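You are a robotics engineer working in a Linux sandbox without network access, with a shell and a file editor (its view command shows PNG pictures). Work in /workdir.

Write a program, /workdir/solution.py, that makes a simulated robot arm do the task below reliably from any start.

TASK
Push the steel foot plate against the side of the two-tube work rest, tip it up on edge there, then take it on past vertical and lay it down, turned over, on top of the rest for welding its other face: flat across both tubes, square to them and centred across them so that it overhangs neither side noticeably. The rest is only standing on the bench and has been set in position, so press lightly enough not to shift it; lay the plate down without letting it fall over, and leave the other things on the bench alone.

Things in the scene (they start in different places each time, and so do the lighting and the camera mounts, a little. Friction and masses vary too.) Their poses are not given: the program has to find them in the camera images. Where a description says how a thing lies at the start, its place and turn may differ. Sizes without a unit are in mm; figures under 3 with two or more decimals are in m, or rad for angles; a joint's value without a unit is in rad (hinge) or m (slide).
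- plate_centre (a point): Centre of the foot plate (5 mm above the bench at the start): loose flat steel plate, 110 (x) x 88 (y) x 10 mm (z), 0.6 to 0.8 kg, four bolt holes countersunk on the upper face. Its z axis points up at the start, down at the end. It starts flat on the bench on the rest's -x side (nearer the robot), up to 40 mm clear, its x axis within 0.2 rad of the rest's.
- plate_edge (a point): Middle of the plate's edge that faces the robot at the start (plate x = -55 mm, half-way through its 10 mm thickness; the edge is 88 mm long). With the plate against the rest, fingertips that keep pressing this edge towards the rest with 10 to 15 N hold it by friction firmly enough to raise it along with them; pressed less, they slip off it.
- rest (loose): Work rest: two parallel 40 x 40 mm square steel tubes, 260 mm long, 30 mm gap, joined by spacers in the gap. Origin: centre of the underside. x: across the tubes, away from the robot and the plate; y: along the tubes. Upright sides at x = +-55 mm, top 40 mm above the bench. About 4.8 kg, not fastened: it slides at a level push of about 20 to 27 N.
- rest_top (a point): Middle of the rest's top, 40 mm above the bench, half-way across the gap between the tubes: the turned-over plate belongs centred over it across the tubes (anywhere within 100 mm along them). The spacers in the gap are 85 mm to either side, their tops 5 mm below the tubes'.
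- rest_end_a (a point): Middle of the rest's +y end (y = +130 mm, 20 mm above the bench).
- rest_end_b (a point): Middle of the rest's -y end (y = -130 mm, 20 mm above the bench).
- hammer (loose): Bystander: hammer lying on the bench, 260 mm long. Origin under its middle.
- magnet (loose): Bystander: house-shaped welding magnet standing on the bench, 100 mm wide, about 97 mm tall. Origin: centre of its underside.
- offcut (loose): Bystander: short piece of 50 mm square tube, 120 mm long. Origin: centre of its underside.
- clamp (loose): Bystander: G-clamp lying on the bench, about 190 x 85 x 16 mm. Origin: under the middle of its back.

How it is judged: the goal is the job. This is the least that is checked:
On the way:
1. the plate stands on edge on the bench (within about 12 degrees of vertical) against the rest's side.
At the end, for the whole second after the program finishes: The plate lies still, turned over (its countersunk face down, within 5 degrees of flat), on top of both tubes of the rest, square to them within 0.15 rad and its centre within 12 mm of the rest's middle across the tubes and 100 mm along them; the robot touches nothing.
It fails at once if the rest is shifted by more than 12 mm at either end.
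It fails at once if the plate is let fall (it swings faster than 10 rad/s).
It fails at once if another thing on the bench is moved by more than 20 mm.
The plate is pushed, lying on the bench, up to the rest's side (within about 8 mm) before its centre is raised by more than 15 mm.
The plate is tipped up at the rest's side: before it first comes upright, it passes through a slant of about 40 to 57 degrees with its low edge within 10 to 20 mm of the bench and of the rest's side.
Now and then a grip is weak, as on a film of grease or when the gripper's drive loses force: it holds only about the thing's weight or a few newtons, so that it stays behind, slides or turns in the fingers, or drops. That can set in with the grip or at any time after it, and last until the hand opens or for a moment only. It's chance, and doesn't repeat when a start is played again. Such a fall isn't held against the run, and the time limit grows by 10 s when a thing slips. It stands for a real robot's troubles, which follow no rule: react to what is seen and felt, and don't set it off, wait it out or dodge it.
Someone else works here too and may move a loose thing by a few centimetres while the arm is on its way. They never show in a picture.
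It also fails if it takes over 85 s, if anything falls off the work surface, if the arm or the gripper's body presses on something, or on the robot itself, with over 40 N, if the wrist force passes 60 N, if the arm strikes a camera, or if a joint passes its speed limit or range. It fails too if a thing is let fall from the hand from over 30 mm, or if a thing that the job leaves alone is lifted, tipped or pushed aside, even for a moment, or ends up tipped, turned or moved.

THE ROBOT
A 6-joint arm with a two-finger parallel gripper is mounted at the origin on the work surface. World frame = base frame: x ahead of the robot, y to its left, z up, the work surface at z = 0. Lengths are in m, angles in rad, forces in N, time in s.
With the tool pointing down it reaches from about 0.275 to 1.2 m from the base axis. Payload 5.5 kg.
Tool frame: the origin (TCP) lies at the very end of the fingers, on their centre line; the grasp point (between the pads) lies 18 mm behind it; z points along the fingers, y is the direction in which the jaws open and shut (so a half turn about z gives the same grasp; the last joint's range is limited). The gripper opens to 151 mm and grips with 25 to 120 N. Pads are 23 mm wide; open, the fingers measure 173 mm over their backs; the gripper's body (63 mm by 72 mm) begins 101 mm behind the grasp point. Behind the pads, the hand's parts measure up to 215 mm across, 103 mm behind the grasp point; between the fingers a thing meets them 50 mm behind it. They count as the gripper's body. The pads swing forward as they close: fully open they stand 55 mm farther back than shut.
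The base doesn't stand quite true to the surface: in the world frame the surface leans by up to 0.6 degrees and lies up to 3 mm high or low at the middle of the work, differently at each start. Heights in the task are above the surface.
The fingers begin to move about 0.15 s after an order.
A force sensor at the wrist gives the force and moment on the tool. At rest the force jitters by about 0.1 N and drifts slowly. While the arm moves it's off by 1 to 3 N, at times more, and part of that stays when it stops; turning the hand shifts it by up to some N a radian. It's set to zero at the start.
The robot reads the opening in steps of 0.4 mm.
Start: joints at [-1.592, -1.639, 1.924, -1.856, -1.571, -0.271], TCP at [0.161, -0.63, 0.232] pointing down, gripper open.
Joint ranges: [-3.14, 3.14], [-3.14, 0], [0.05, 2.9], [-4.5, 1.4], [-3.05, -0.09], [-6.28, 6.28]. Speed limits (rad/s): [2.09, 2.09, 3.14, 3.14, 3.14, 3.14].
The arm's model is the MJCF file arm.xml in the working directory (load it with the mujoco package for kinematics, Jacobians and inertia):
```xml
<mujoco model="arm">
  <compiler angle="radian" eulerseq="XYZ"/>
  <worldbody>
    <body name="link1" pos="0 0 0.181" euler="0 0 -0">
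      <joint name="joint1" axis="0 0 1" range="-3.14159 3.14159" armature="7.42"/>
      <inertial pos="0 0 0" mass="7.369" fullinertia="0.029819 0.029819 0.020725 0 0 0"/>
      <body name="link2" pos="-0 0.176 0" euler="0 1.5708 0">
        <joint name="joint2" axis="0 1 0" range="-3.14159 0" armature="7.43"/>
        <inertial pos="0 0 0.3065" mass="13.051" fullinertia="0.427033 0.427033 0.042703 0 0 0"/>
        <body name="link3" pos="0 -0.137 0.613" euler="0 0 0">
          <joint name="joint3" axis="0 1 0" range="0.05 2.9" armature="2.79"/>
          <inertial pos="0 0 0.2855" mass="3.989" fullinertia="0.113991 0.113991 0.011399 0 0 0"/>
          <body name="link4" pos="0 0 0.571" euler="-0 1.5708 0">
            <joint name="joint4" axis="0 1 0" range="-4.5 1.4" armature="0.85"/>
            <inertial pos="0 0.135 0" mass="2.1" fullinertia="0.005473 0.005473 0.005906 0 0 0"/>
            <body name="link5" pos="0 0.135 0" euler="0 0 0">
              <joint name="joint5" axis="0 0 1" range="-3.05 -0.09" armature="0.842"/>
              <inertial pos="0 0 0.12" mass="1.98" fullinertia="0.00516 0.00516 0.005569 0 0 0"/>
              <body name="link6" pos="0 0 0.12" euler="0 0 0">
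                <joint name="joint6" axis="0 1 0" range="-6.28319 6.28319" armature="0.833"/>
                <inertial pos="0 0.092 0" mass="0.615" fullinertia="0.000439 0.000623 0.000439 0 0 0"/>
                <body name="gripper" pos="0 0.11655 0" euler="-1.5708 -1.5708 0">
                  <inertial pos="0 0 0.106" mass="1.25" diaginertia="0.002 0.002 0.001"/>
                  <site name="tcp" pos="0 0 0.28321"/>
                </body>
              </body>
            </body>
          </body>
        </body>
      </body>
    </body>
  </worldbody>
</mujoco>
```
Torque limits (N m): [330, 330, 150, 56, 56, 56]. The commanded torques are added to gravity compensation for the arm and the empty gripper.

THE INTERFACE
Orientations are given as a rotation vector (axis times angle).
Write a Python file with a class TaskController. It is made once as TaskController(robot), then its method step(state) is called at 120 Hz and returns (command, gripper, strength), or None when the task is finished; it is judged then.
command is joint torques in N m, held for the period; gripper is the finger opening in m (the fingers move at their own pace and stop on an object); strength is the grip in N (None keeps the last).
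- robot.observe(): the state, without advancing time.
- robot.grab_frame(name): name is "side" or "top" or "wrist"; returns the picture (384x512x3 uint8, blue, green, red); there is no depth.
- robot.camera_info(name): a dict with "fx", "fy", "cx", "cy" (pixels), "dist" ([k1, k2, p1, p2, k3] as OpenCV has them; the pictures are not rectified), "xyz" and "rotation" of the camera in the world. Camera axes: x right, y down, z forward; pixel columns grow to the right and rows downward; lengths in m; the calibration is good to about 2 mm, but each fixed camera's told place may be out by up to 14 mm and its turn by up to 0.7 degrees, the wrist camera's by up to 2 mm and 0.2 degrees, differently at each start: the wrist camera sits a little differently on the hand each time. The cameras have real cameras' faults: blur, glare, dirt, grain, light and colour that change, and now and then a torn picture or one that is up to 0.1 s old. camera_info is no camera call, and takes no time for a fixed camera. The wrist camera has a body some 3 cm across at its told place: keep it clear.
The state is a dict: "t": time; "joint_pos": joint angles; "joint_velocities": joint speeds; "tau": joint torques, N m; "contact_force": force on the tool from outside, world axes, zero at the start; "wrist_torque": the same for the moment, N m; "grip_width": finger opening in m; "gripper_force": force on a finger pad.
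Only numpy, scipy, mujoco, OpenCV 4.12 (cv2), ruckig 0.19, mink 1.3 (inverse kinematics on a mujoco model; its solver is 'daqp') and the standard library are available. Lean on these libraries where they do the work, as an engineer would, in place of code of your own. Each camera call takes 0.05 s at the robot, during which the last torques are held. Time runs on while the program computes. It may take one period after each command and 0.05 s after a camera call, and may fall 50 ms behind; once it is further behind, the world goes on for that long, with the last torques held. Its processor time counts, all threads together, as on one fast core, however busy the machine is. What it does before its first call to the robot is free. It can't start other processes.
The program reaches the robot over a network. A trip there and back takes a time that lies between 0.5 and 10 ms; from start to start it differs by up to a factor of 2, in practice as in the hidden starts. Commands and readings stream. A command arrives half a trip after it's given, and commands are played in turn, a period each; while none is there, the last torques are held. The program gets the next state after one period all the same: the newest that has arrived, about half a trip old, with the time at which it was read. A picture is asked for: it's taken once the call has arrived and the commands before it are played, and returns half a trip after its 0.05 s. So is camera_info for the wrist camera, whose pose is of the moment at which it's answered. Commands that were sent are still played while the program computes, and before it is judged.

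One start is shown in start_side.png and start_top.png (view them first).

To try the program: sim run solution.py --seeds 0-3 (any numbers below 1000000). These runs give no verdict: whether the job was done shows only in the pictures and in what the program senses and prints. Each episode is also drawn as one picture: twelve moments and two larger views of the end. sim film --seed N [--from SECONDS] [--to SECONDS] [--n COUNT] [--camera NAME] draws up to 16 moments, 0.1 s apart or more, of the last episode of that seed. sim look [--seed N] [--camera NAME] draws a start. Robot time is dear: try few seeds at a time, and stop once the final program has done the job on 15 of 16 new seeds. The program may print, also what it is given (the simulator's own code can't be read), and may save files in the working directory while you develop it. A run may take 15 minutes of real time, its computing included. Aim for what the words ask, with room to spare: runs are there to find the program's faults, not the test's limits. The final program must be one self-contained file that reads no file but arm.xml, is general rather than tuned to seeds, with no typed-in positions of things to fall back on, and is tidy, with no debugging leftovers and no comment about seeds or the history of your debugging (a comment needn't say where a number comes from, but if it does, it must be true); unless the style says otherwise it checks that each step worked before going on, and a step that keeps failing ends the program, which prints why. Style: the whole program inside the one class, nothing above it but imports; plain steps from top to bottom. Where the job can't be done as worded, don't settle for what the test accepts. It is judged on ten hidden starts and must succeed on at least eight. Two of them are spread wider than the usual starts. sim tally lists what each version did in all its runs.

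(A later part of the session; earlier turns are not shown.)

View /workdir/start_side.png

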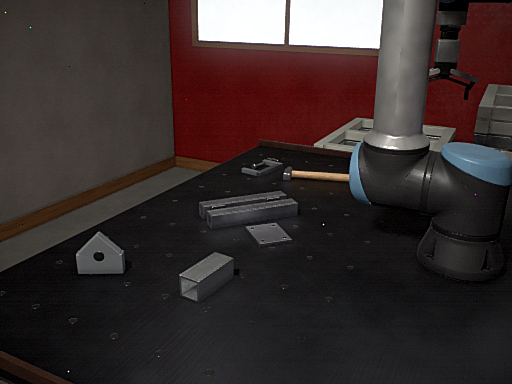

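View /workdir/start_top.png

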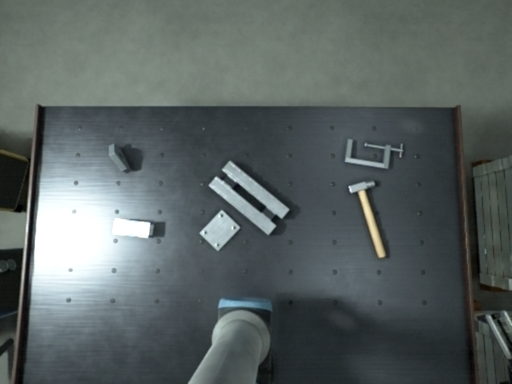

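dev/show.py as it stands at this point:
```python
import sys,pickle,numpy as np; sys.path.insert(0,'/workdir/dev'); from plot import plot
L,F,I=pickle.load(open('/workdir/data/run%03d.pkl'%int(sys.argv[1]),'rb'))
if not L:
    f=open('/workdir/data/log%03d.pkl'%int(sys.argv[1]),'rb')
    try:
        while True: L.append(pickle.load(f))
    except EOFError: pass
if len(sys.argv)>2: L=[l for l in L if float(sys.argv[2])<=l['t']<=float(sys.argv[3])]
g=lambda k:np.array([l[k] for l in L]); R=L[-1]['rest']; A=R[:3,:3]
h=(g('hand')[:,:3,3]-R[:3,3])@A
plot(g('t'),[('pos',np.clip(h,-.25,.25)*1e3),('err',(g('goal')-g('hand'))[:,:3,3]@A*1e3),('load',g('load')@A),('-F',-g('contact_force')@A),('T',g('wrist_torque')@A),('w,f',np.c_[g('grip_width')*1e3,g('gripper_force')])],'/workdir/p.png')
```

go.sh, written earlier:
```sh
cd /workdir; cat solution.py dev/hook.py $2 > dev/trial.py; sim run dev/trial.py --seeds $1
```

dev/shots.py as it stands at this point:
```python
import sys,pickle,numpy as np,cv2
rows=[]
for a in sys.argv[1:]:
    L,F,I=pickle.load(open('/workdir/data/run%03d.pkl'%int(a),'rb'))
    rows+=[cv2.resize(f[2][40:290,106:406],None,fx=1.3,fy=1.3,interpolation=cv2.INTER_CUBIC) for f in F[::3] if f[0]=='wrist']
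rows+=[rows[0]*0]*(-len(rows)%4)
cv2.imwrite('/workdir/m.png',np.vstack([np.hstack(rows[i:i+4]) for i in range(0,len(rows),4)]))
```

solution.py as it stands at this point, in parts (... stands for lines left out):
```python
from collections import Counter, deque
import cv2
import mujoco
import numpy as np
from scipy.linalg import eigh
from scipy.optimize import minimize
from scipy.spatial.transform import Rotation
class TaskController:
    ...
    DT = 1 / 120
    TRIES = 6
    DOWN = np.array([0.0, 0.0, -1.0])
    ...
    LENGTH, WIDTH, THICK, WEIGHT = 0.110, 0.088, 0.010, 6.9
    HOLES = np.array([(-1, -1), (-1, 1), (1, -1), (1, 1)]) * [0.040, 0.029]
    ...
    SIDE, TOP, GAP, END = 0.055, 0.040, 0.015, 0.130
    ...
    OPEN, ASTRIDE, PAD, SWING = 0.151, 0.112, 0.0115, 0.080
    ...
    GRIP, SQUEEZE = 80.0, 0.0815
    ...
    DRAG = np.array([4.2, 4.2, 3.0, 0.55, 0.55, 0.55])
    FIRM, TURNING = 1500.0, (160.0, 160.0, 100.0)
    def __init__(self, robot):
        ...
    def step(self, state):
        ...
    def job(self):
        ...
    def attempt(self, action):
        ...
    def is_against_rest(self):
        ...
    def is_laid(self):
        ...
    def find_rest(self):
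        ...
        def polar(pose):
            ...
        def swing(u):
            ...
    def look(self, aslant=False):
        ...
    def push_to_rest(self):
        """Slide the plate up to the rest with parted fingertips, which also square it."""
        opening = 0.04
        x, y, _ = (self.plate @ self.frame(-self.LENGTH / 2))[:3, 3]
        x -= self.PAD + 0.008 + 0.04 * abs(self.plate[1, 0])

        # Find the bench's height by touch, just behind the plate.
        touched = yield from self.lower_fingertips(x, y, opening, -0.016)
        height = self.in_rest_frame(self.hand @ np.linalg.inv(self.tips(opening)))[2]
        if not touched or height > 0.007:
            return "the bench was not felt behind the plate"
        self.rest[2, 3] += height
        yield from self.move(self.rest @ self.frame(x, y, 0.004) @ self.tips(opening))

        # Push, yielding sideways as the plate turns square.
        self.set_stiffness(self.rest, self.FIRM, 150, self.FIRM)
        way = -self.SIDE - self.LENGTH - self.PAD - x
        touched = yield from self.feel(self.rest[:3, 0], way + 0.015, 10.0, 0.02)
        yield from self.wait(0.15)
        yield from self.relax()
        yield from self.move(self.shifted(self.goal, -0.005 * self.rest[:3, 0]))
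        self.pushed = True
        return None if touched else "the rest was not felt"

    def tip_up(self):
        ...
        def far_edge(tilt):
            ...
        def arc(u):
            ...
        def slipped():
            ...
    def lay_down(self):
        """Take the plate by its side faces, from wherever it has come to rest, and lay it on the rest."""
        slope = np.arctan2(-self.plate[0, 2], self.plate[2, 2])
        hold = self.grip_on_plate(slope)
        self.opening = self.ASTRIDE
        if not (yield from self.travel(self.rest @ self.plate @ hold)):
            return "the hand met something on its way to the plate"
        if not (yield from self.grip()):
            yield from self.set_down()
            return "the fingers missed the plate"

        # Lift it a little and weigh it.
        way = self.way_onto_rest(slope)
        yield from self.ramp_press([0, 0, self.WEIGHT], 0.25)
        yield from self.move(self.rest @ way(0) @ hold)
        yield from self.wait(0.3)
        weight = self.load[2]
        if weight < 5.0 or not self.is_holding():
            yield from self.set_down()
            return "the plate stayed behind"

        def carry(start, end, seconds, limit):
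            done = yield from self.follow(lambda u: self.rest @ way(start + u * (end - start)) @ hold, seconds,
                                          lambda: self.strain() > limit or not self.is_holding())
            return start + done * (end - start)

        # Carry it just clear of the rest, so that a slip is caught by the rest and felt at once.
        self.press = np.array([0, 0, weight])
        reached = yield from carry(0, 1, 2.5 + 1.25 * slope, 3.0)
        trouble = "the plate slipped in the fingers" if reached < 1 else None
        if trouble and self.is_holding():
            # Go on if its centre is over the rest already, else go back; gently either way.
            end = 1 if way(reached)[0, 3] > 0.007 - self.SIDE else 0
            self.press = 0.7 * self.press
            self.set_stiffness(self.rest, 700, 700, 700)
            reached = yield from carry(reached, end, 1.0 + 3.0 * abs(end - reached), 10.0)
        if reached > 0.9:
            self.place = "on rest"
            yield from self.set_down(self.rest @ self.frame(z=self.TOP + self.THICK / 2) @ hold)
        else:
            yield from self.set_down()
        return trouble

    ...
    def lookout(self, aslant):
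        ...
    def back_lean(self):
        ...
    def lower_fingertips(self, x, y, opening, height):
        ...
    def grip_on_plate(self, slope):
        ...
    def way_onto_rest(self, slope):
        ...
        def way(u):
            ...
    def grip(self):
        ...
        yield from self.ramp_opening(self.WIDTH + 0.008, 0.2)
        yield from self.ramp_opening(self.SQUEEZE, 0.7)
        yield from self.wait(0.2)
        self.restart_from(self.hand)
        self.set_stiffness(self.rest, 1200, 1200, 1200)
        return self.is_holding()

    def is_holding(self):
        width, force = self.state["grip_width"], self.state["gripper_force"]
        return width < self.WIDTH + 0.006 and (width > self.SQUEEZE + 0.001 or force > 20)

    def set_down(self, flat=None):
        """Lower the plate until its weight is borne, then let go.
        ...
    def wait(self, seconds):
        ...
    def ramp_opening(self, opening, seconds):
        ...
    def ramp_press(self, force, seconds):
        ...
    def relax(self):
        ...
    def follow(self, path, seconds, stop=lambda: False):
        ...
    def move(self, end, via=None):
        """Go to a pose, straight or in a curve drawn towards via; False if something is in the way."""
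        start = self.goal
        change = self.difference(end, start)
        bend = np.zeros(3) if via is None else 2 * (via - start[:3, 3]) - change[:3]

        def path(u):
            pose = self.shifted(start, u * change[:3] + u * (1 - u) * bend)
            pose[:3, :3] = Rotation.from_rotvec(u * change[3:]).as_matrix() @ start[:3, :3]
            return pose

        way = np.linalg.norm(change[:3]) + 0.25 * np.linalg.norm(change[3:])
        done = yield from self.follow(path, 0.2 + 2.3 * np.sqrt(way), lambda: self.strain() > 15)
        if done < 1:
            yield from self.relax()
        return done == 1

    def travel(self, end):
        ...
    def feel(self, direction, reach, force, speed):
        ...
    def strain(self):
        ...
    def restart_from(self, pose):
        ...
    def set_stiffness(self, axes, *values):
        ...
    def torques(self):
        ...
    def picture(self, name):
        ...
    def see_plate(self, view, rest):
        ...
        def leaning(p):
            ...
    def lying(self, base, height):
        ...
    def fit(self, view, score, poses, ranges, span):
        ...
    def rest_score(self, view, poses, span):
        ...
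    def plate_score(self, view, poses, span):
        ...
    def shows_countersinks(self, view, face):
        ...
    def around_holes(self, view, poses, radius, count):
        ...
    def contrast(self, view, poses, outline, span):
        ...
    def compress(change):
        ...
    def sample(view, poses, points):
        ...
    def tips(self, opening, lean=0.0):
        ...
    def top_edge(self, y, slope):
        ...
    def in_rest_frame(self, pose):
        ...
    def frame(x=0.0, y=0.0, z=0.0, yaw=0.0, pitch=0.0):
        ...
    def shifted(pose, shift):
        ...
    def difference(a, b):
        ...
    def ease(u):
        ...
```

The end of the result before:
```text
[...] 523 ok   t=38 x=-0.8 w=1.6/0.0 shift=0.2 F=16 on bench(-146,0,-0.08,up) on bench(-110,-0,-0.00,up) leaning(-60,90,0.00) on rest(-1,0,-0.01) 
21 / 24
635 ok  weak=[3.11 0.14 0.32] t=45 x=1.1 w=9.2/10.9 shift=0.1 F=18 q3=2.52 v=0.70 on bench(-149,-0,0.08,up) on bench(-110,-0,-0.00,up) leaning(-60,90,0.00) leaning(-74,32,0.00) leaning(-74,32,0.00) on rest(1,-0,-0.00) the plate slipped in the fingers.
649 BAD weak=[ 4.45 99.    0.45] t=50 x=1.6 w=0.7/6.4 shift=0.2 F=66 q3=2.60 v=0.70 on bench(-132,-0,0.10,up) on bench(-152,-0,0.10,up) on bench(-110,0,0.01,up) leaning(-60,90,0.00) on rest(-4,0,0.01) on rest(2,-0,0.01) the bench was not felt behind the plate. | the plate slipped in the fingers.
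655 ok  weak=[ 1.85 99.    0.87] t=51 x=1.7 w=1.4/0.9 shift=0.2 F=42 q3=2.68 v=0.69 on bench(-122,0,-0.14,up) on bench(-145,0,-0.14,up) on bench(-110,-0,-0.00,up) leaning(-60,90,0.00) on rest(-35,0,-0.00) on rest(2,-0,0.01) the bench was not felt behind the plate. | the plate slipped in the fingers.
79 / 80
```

```bash
cd /workdir; python - <<'E'
s=open('solution.py').read()
def rep(a,b):
    global s
    assert s.count(a)==1,a; s=s.replace(a,b)
rep("        opening = 0.04\n","        opening = 0.05\n")
rep("""        self.set_stiffness(self.rest, self.FIRM, 150, self.FIRM)
        way = -self.SIDE - self.LENGTH - self.PAD - x
        touched = yield from self.feel(self.rest[:3, 0], way + 0.015, 10.0, 0.02)
        yield from self.wait(0.15)
""","""        self.set_stiffness(self.rest, self.FIRM, 40, self.FIRM)
        way = -self.SIDE - self.LENGTH - self.PAD - x
        touched = yield from self.feel(self.rest[:3, 0], way + 0.015, 9.0, 0.02)
        yield from self.wait(0.25)
        if touched:
            yield from self.feel(self.rest[:3, 0], 0.015, 12.0, 0.007)
""")
open('solution.py','w').write(s)
E
export OMP_NUM_THREADS=1 OPENBLAS_NUM_THREADS=1; python dev/local.py n 500 540 | sed 's/ q3=[^ ]* v=[^ ]*//; s/weak=None//' | awk '{print $1,$2,$3,$6,$7,$8,$9,$10,$11,$12,$13,$14,$15}' | grep -vE "t=3[0-9] shift=0.. F=[12]. on rest\([-0-9,.]*\) *$"
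cat > dev/moved.py <<'E'
import sys,pickle,numpy as np; sys.path.insert(0,'/workdir'); import solution
for n in (0,2,3,4,5,7,9,10,11,12):
    L,F,I=pickle.load(open('/workdir/data/run%03d.pkl'%n,'rb')); out=[]
    for k in (0,1):
        fr=iter(F[3*k:3*k+3])
        class R:
            def grab_frame(s,n): return next(fr)[2]
            def camera_info(s,n): return I[k][2]
        c=solution.TaskController(R()); g=c.picture('x')
        try:
            while True: next(g)
        except StopIteration as e: v=e.value
        r,_=c.fit(v,c.rest_score,c.lying(I[1][3],.04),[(-.06,.06,.005)]*2+[(-.2,.2,.04)],.006); r=r@c.frame(z=-.04)
        _,f,_=c.see_plate(v,r); out.append((r[:2,3],np.linalg.solve(r,f)[:2,3]))
    print(n,'rest moved',((out[1][0]-out[0][0])*1e3).round(),'plate rel. moved',((out[1][1]-out[0][1])*1e3).round())
E
python dev/moved.py; python dev/local.py pwmk 649 30 40
```

View /workdir/p.png

```text
503 ok t=36 shift=0.2 F=36 on rest(-1,0,0.00)      
510 ok t=38 shift=0.1 F=41 on rest(-0,0,0.00)      
511 ok t=36 shift=0.2 F=30 on rest(-1,0,-0.00)      
524 ok t=37 shift=0.3 F=41 on rest(-0,0,0.00)      
527 ok t=37 shift=0.1 F=34 on rest(-0,0,-0.01)      
530 ok t=35 shift=0.2 F=31 on rest(-1,0,-0.01)      
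531 ok t=37 shift=0.1 F=43 on rest(-0,0,0.01)      
532 ok t=37 shift=0.1 F=34 on rest(-0,0,0.01)      
537 ok t=37 shift=0.1 F=45 on rest(-0,0,-0.00)      
40 / 40          
0 rest moved [  9. -20.] plate rel. moved [1. 0.]
2 rest moved [-14.  -4.] plate rel. moved [1. 4.]
3 rest moved [ 9. -3.] plate rel. moved [-2.  2.]
4 rest moved [-4.  9.] plate rel. moved [0. 2.]
5 rest moved [-1.  1.] plate rel. moved [-1.  2.]
7 rest moved [3. 3.] plate rel. moved [-1.  3.]
9 rest moved [-15.  -7.] plate rel. moved [ 1. -0.]
10 rest moved [  1. -12.] plate rel. moved [0. 1.]
11 rest moved [14.  0.] plate rel. moved [1. 1.]
12 rest moved [-2. -8.] plate rel. moved [-1. -1.]
649 ok  weak=[ 4.45 99.    0.45] t=41 x=-4.0 w=0.7/6.0 shift=0.2 F=36 q3=2.60 v=0.70 on bench(-132,-0,0.10,up) on bench(-152,-0,0.10,up) on bench(-110,0,0.01,up) leaning(-60,90,0.00) on rest(-4,0,0.01) the bench was not felt behind the plate. | the plate slipped in the fingers.
```

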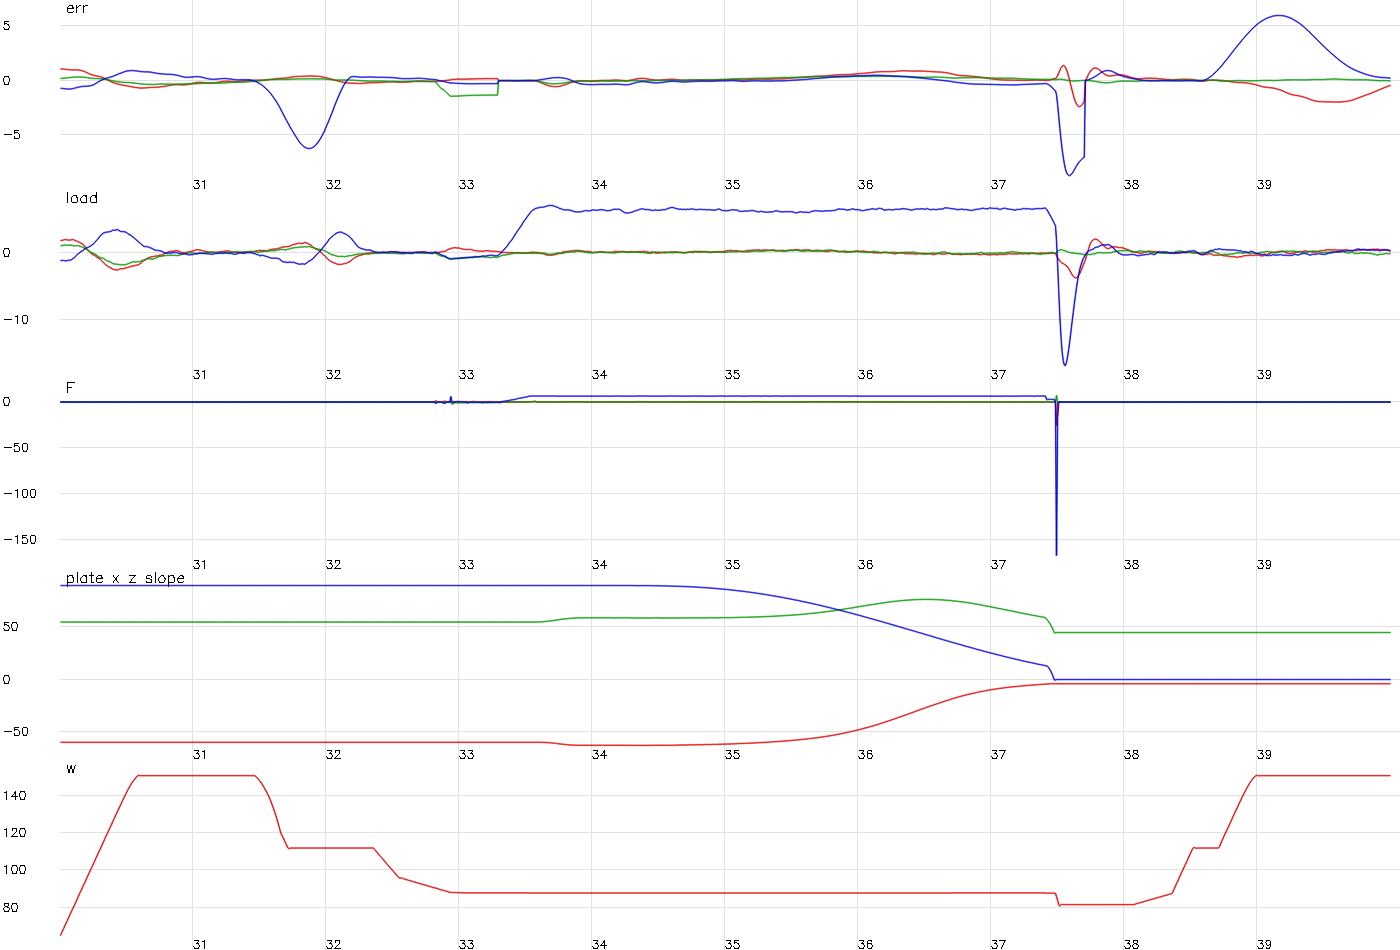

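```bash
cd /workdir; (cat dev/stage.py; echo "STAGES=[('off',(-.02,0,0)),('bench',0)]") > dev/st2.py; bash dev/go.sh 38 dev/st2.py; python dev/show.py 13
```

View /workdir/p.png

```text
seed 38: ran (54.44 s, 1.08 s of it while the program computed)
  peaks (forces smoothed over 0.04 s; joint_speed as a share of its limit): {'wrist_N': 17.69, 'joint_speed': 0.68}
  printed:
    /workdir/data/run013.pkl
    3.3 on bench (600 -90 y0.20 s0: 10.2) (-10 -7 y0.01 s0: 8.7) (-126 -47 y-0.01 s0: 8.2)
    11.2 on bench (0 0 y0.00 s0: 8.6) (-110 -46 y0.01 s0: 7.3)
    22.6 leaning (1 -1 y0.02 s0: 4.4) (-106 88 y-0.51 s0: 0.8) (-48 -49 y-0.11 s0: 1.7) (-63 -47 y0.02 s90: 4.4)
    staging off (-0.02, 0, 0)
    33.5 on rest (1 -0 y-0.00 s0: 7.2) (-122 23 y0.27 s0: 1.0) (-21 -1 y0.01 s0: 8.4) (-94 -1 y-0.00 s25: 2.8)
    staging bench 0
    42.4 s, lay_down: the plate slipped in the fingers.
    43.9 on rest (0 -0 y-0.00 s0: 7.0) (-106 42 y-0.31 s0: 0.9) (-22 0 y0.01 s0: 8.3) (-54 -87 y0.18 s65: 2.0)
    52.8 on rest (2 -0 y-0.00 s0: 6.9) (-105 50 y-0.19 s0: 1.0) (0 1 y0.00 s0: 8.5) (-76 2 y-0.03 s31: 2.9)
    Done: the plate lies -1.3 mm from the rest's middle, +0.003 rad from square.
seed 38 drawn, picture: /workdir/pics/film_15_38.png
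1 run
```

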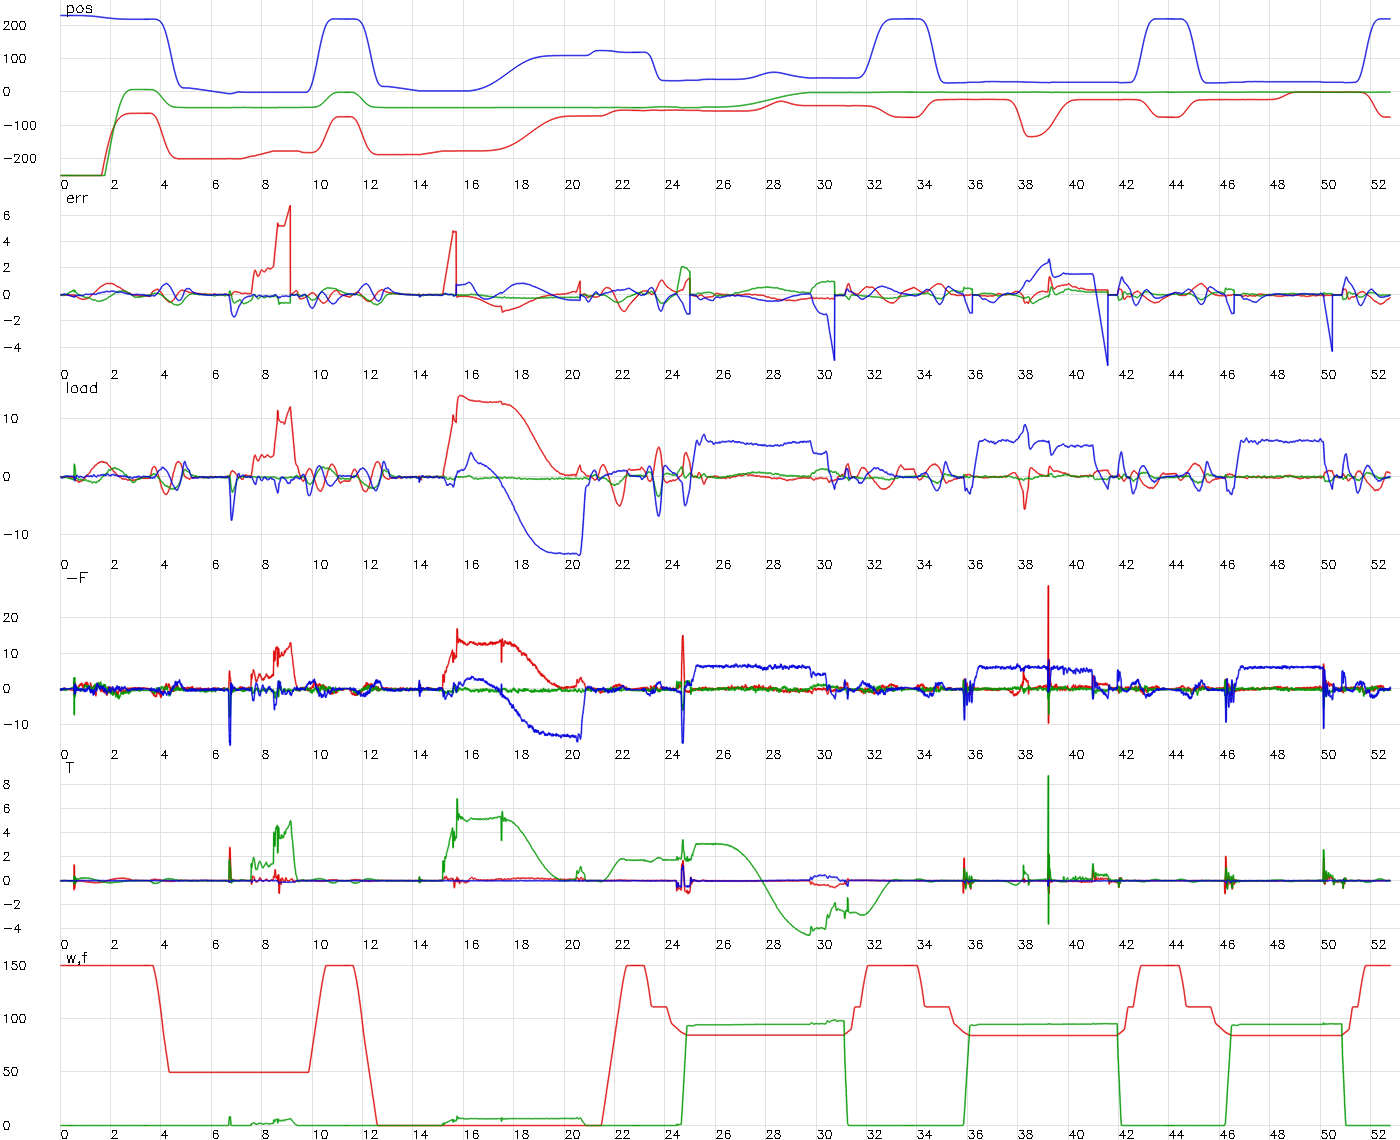

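```bash
cd /workdir; python - <<'E'
s=open('solution.py').read()
def rep(a,b):
    global s
    assert s.count(a)==1,a; s=s.replace(a,b)
rep("0.2 + 2.3 * np.sqrt(way)","0.25 + 2.8 * np.sqrt(way)")
rep("carry(0, 1, 2.5 + 1.25 * slope, 3.0)","carry(0, 1, 2.0 + 1.2 * slope + 13 * abs(self.plate[0, 3]), 3.0)")
rep("""        yield from self.wait(0.3)
        weight = self.load[2]
""","""        weight = yield from self.weigh()
""")
rep("    def is_holding(self)",'''    def weigh(self):
        yield from self.wait(0.2)
        loads = []
        for _ in self.wait(0.2):
            loads.append(self.load[2])
            yield
        return np.mean(loads)

    def is_holding(self)''')
open('solution.py','w').write(s)
E
export OMP_NUM_THREADS=1 OPENBLAS_NUM_THREADS=1; python dev/local.py wk 700 760 > /tmp/k.txt; grep -E "BAD|F=[5-9][0-9] |/ 60|w=([5-9]|1[0-9])\.[0-9]/|t=[6-9]|missed|met|q3=2.8[4-9]" /tmp/k.txt; awk 'length>120' solution.py; sim run solution.py --seeds 1000-1003
```

```text
757 ok  weak=[2.82 1.48 0.37] t=48 x=-0.9 w=5.7/1.0 shift=0.1 F=16 q3=2.63 v=0.70 leaning(-93,25,0.00) on rest(-1,0,-0.00) the plate slipped in the fingers.
60 / 60
seed 1000: ran (40.03 s, 0.65 s of it while the program computed)
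  peaks (forces smoothed over 0.04 s; joint_speed as a share of its limit): {'wrist_N': 15.41, 'joint_speed': 0.69}
  printed:
    Done: the plate lies -1.3 mm from the rest's middle, +0.018 rad from square.
seed 1001: ran (39.75 s, 0.68 s of it while the program computed)
  peaks (forces smoothed over 0.04 s; joint_speed as a share of its limit): {'wrist_N': 15.69, 'joint_speed': 0.69}
  printed:
    Done: the plate lies -1.7 mm from the rest's middle, +0.000 rad from square.
seed 1002: ran (39.49 s, 0.7 s of it while the program computed)
  peaks (forces smoothed over 0.04 s; joint_speed as a share of its limit): {'wrist_N': 14.42, 'joint_speed': 0.69}
  printed:
    Done: the plate lies -1.2 mm from the rest's middle, +0.020 rad from square.
seed 1003: ran (44.6 s, 0.86 s of it while the program computed)
  peaks (forces smoothed over 0.04 s; joint_speed as a share of its limit): {'wrist_N': 15.8, 'joint_speed': 0.69}
  printed:
    29.5 s, lay_down: the plate stayed behind.
    Done: the plate lies -1.3 mm from the rest's middle, +0.002 rad from square.
seed 1000 drawn, picture: /workdir/pics/film_19_1000.png
seed 1001 drawn, picture: /workdir/pics/film_19_1001.png
seed 1002 drawn, picture: /workdir/pics/film_19_1002.png
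seed 1003 drawn, picture: /workdir/pics/film_19_1003.png
4 run
```

```bash
cd /workdir; sim run solution.py --seeds 1004-1009
```

View /workdir/pics/film_19_1003.png

```text
seed 1004: ran (58.1 s, 1.08 s of it while the program computed)
  peaks (forces smoothed over 0.04 s; joint_speed as a share of its limit): {'wrist_N': 15.28, 'joint_speed': 0.69}
  printed:
    32.7 s, lay_down: the plate slipped in the fingers.
    42.2 s, lay_down: the plate slipped in the fingers.
    54.3 s, lay_down: the plate slipped in the fingers.
    Done: the plate lies -4.0 mm from the rest's middle, -0.003 rad from square.
seed 1005: ran (39.38 s, 0.68 s of it while the program computed)
  peaks (forces smoothed over 0.04 s; joint_speed as a share of its limit): {'wrist_N': 14.46, 'joint_speed': 0.68}
  printed:
    Done: the plate lies -1.7 mm from the rest's middle, -0.009 rad from square.
seed 1006: ran (46.88 s, 1.68 s of it while the program computed)
  peaks (forces smoothed over 0.04 s; joint_speed as a share of its limit): {'wrist_N': 14.54, 'joint_speed': 0.69}
  printed:
    32.5 s, lay_down: the plate slipped in the fingers.
    Stopped: the rest and the plate are not to be seen in the wrist picture.
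seed 1007: ran (39.96 s, 0.68 s of it while the program computed)
  peaks (forces smoothed over 0.04 s; joint_speed as a share of its limit): {'wrist_N': 16.23, 'joint_speed': 0.68}
  printed:
    Done: the plate lies -1.2 mm from the rest's middle, +0.015 rad from square.
seed 1008: ran (38.05 s, 0.66 s of it while the program computed)
  peaks (forces smoothed over 0.04 s; joint_speed as a share of its limit): {'wrist_N': 14.82, 'joint_speed': 0.69}
  printed:
    Done: the plate lies -1.4 mm from the rest's middle, +0.011 rad from square.
seed 1009: ran (38.43 s, 0.68 s of it while the program computed)
  peaks (forces smoothed over 0.04 s; joint_speed as a share of its limit): {'wrist_N': 15.01, 'joint_speed': 0.69}
  printed:
    Done: the plate lies -1.3 mm from the rest's middle, -0.008 rad from square.
seed 1004 drawn, picture: /workdir/pics/film_25_1004.png
seed 1005 drawn, picture: /workdir/pics/film_25_1005.png
seed 1006 drawn, picture: /workdir/pics/film_25_1006.png
seed 1007 drawn, picture: /workdir/pics/film_25_1007.png
seed 1008 drawn, picture: /workdir/pics/film_25_1008.png
seed 1009 drawn, picture: /workdir/pics/film_25_1009.png
6 run
```

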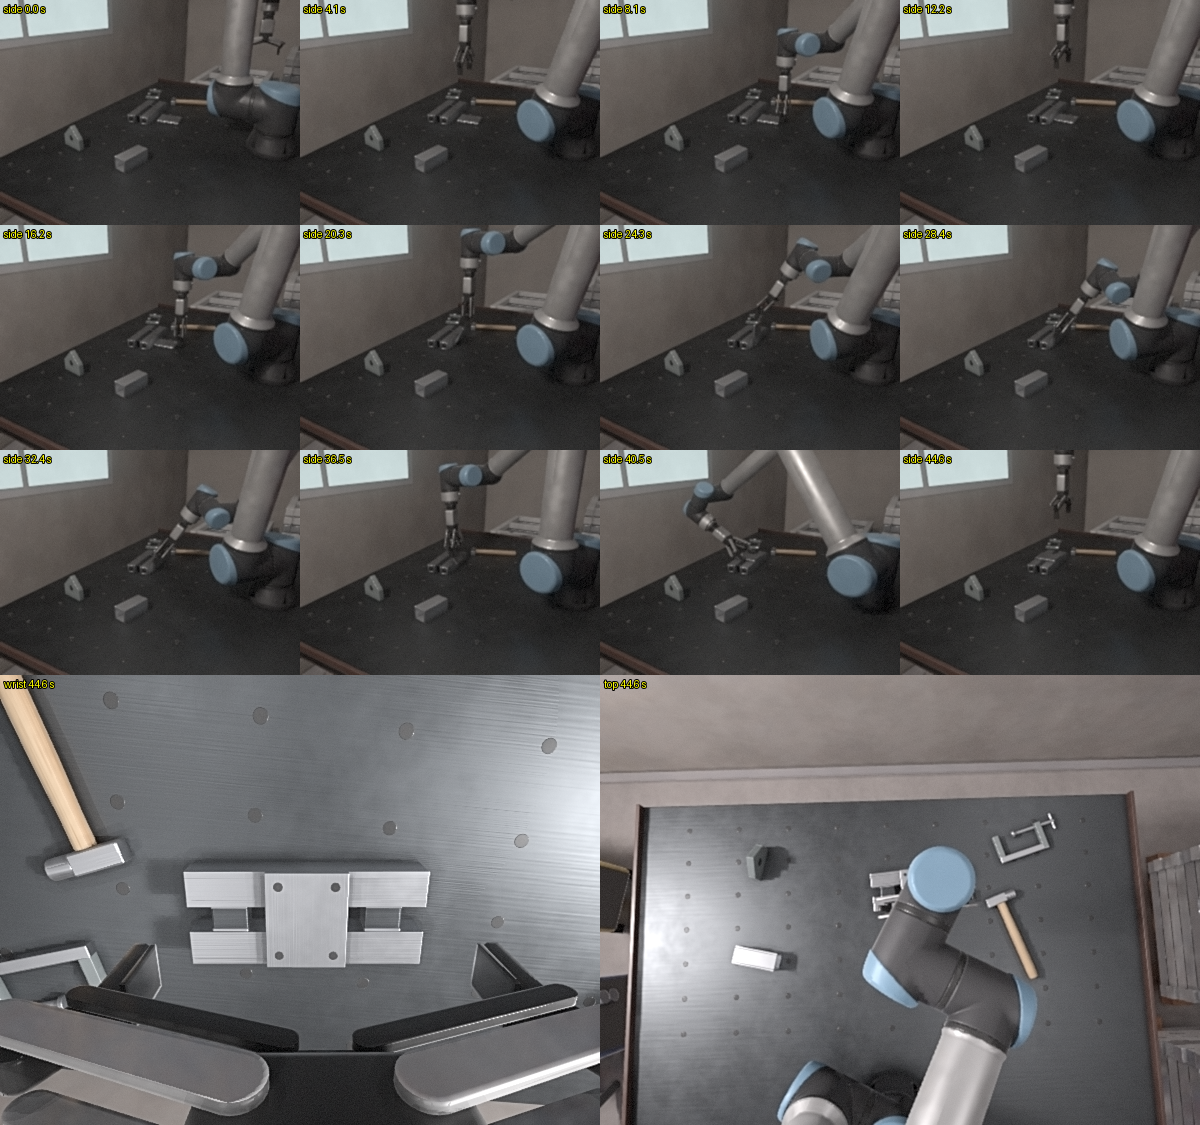

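```bash
cd /workdir; sim film --seed 1006 --from 27 --to 46 --n 16 --camera wrist; sim film --seed 1004 --from 27 --to 57 --n 16 --camera wrist
```

View /workdir/pics/film_25_1006.png

```text
picture: /workdir/pics/part_2_1006.png
picture: /workdir/pics/part_3_1004.png
```

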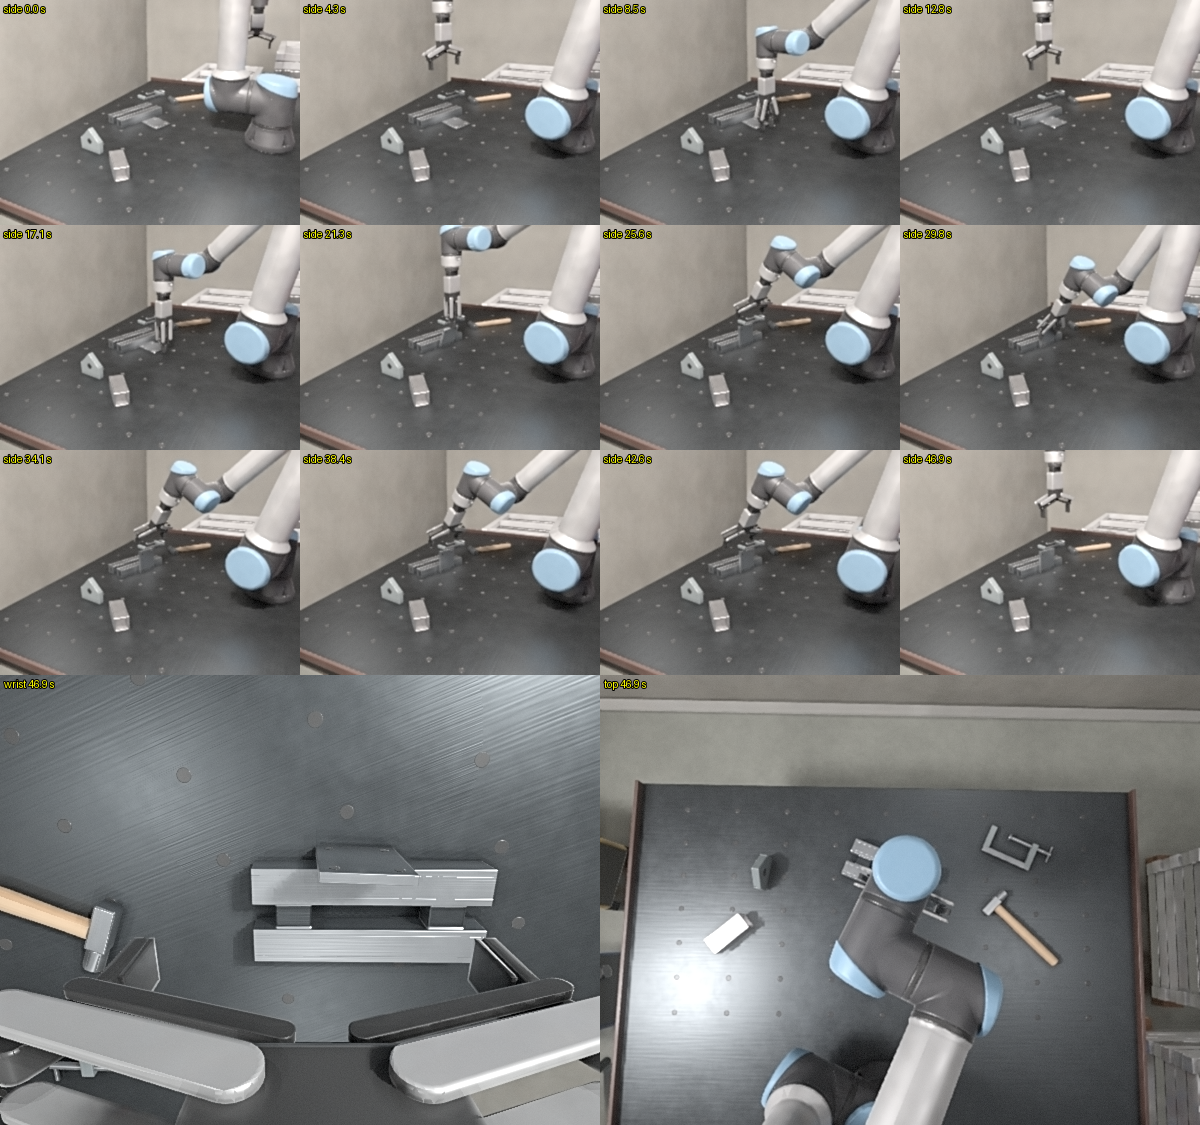

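View /workdir/pics/part_2_1006.png

View /workdir/pics/part_3_1004.png

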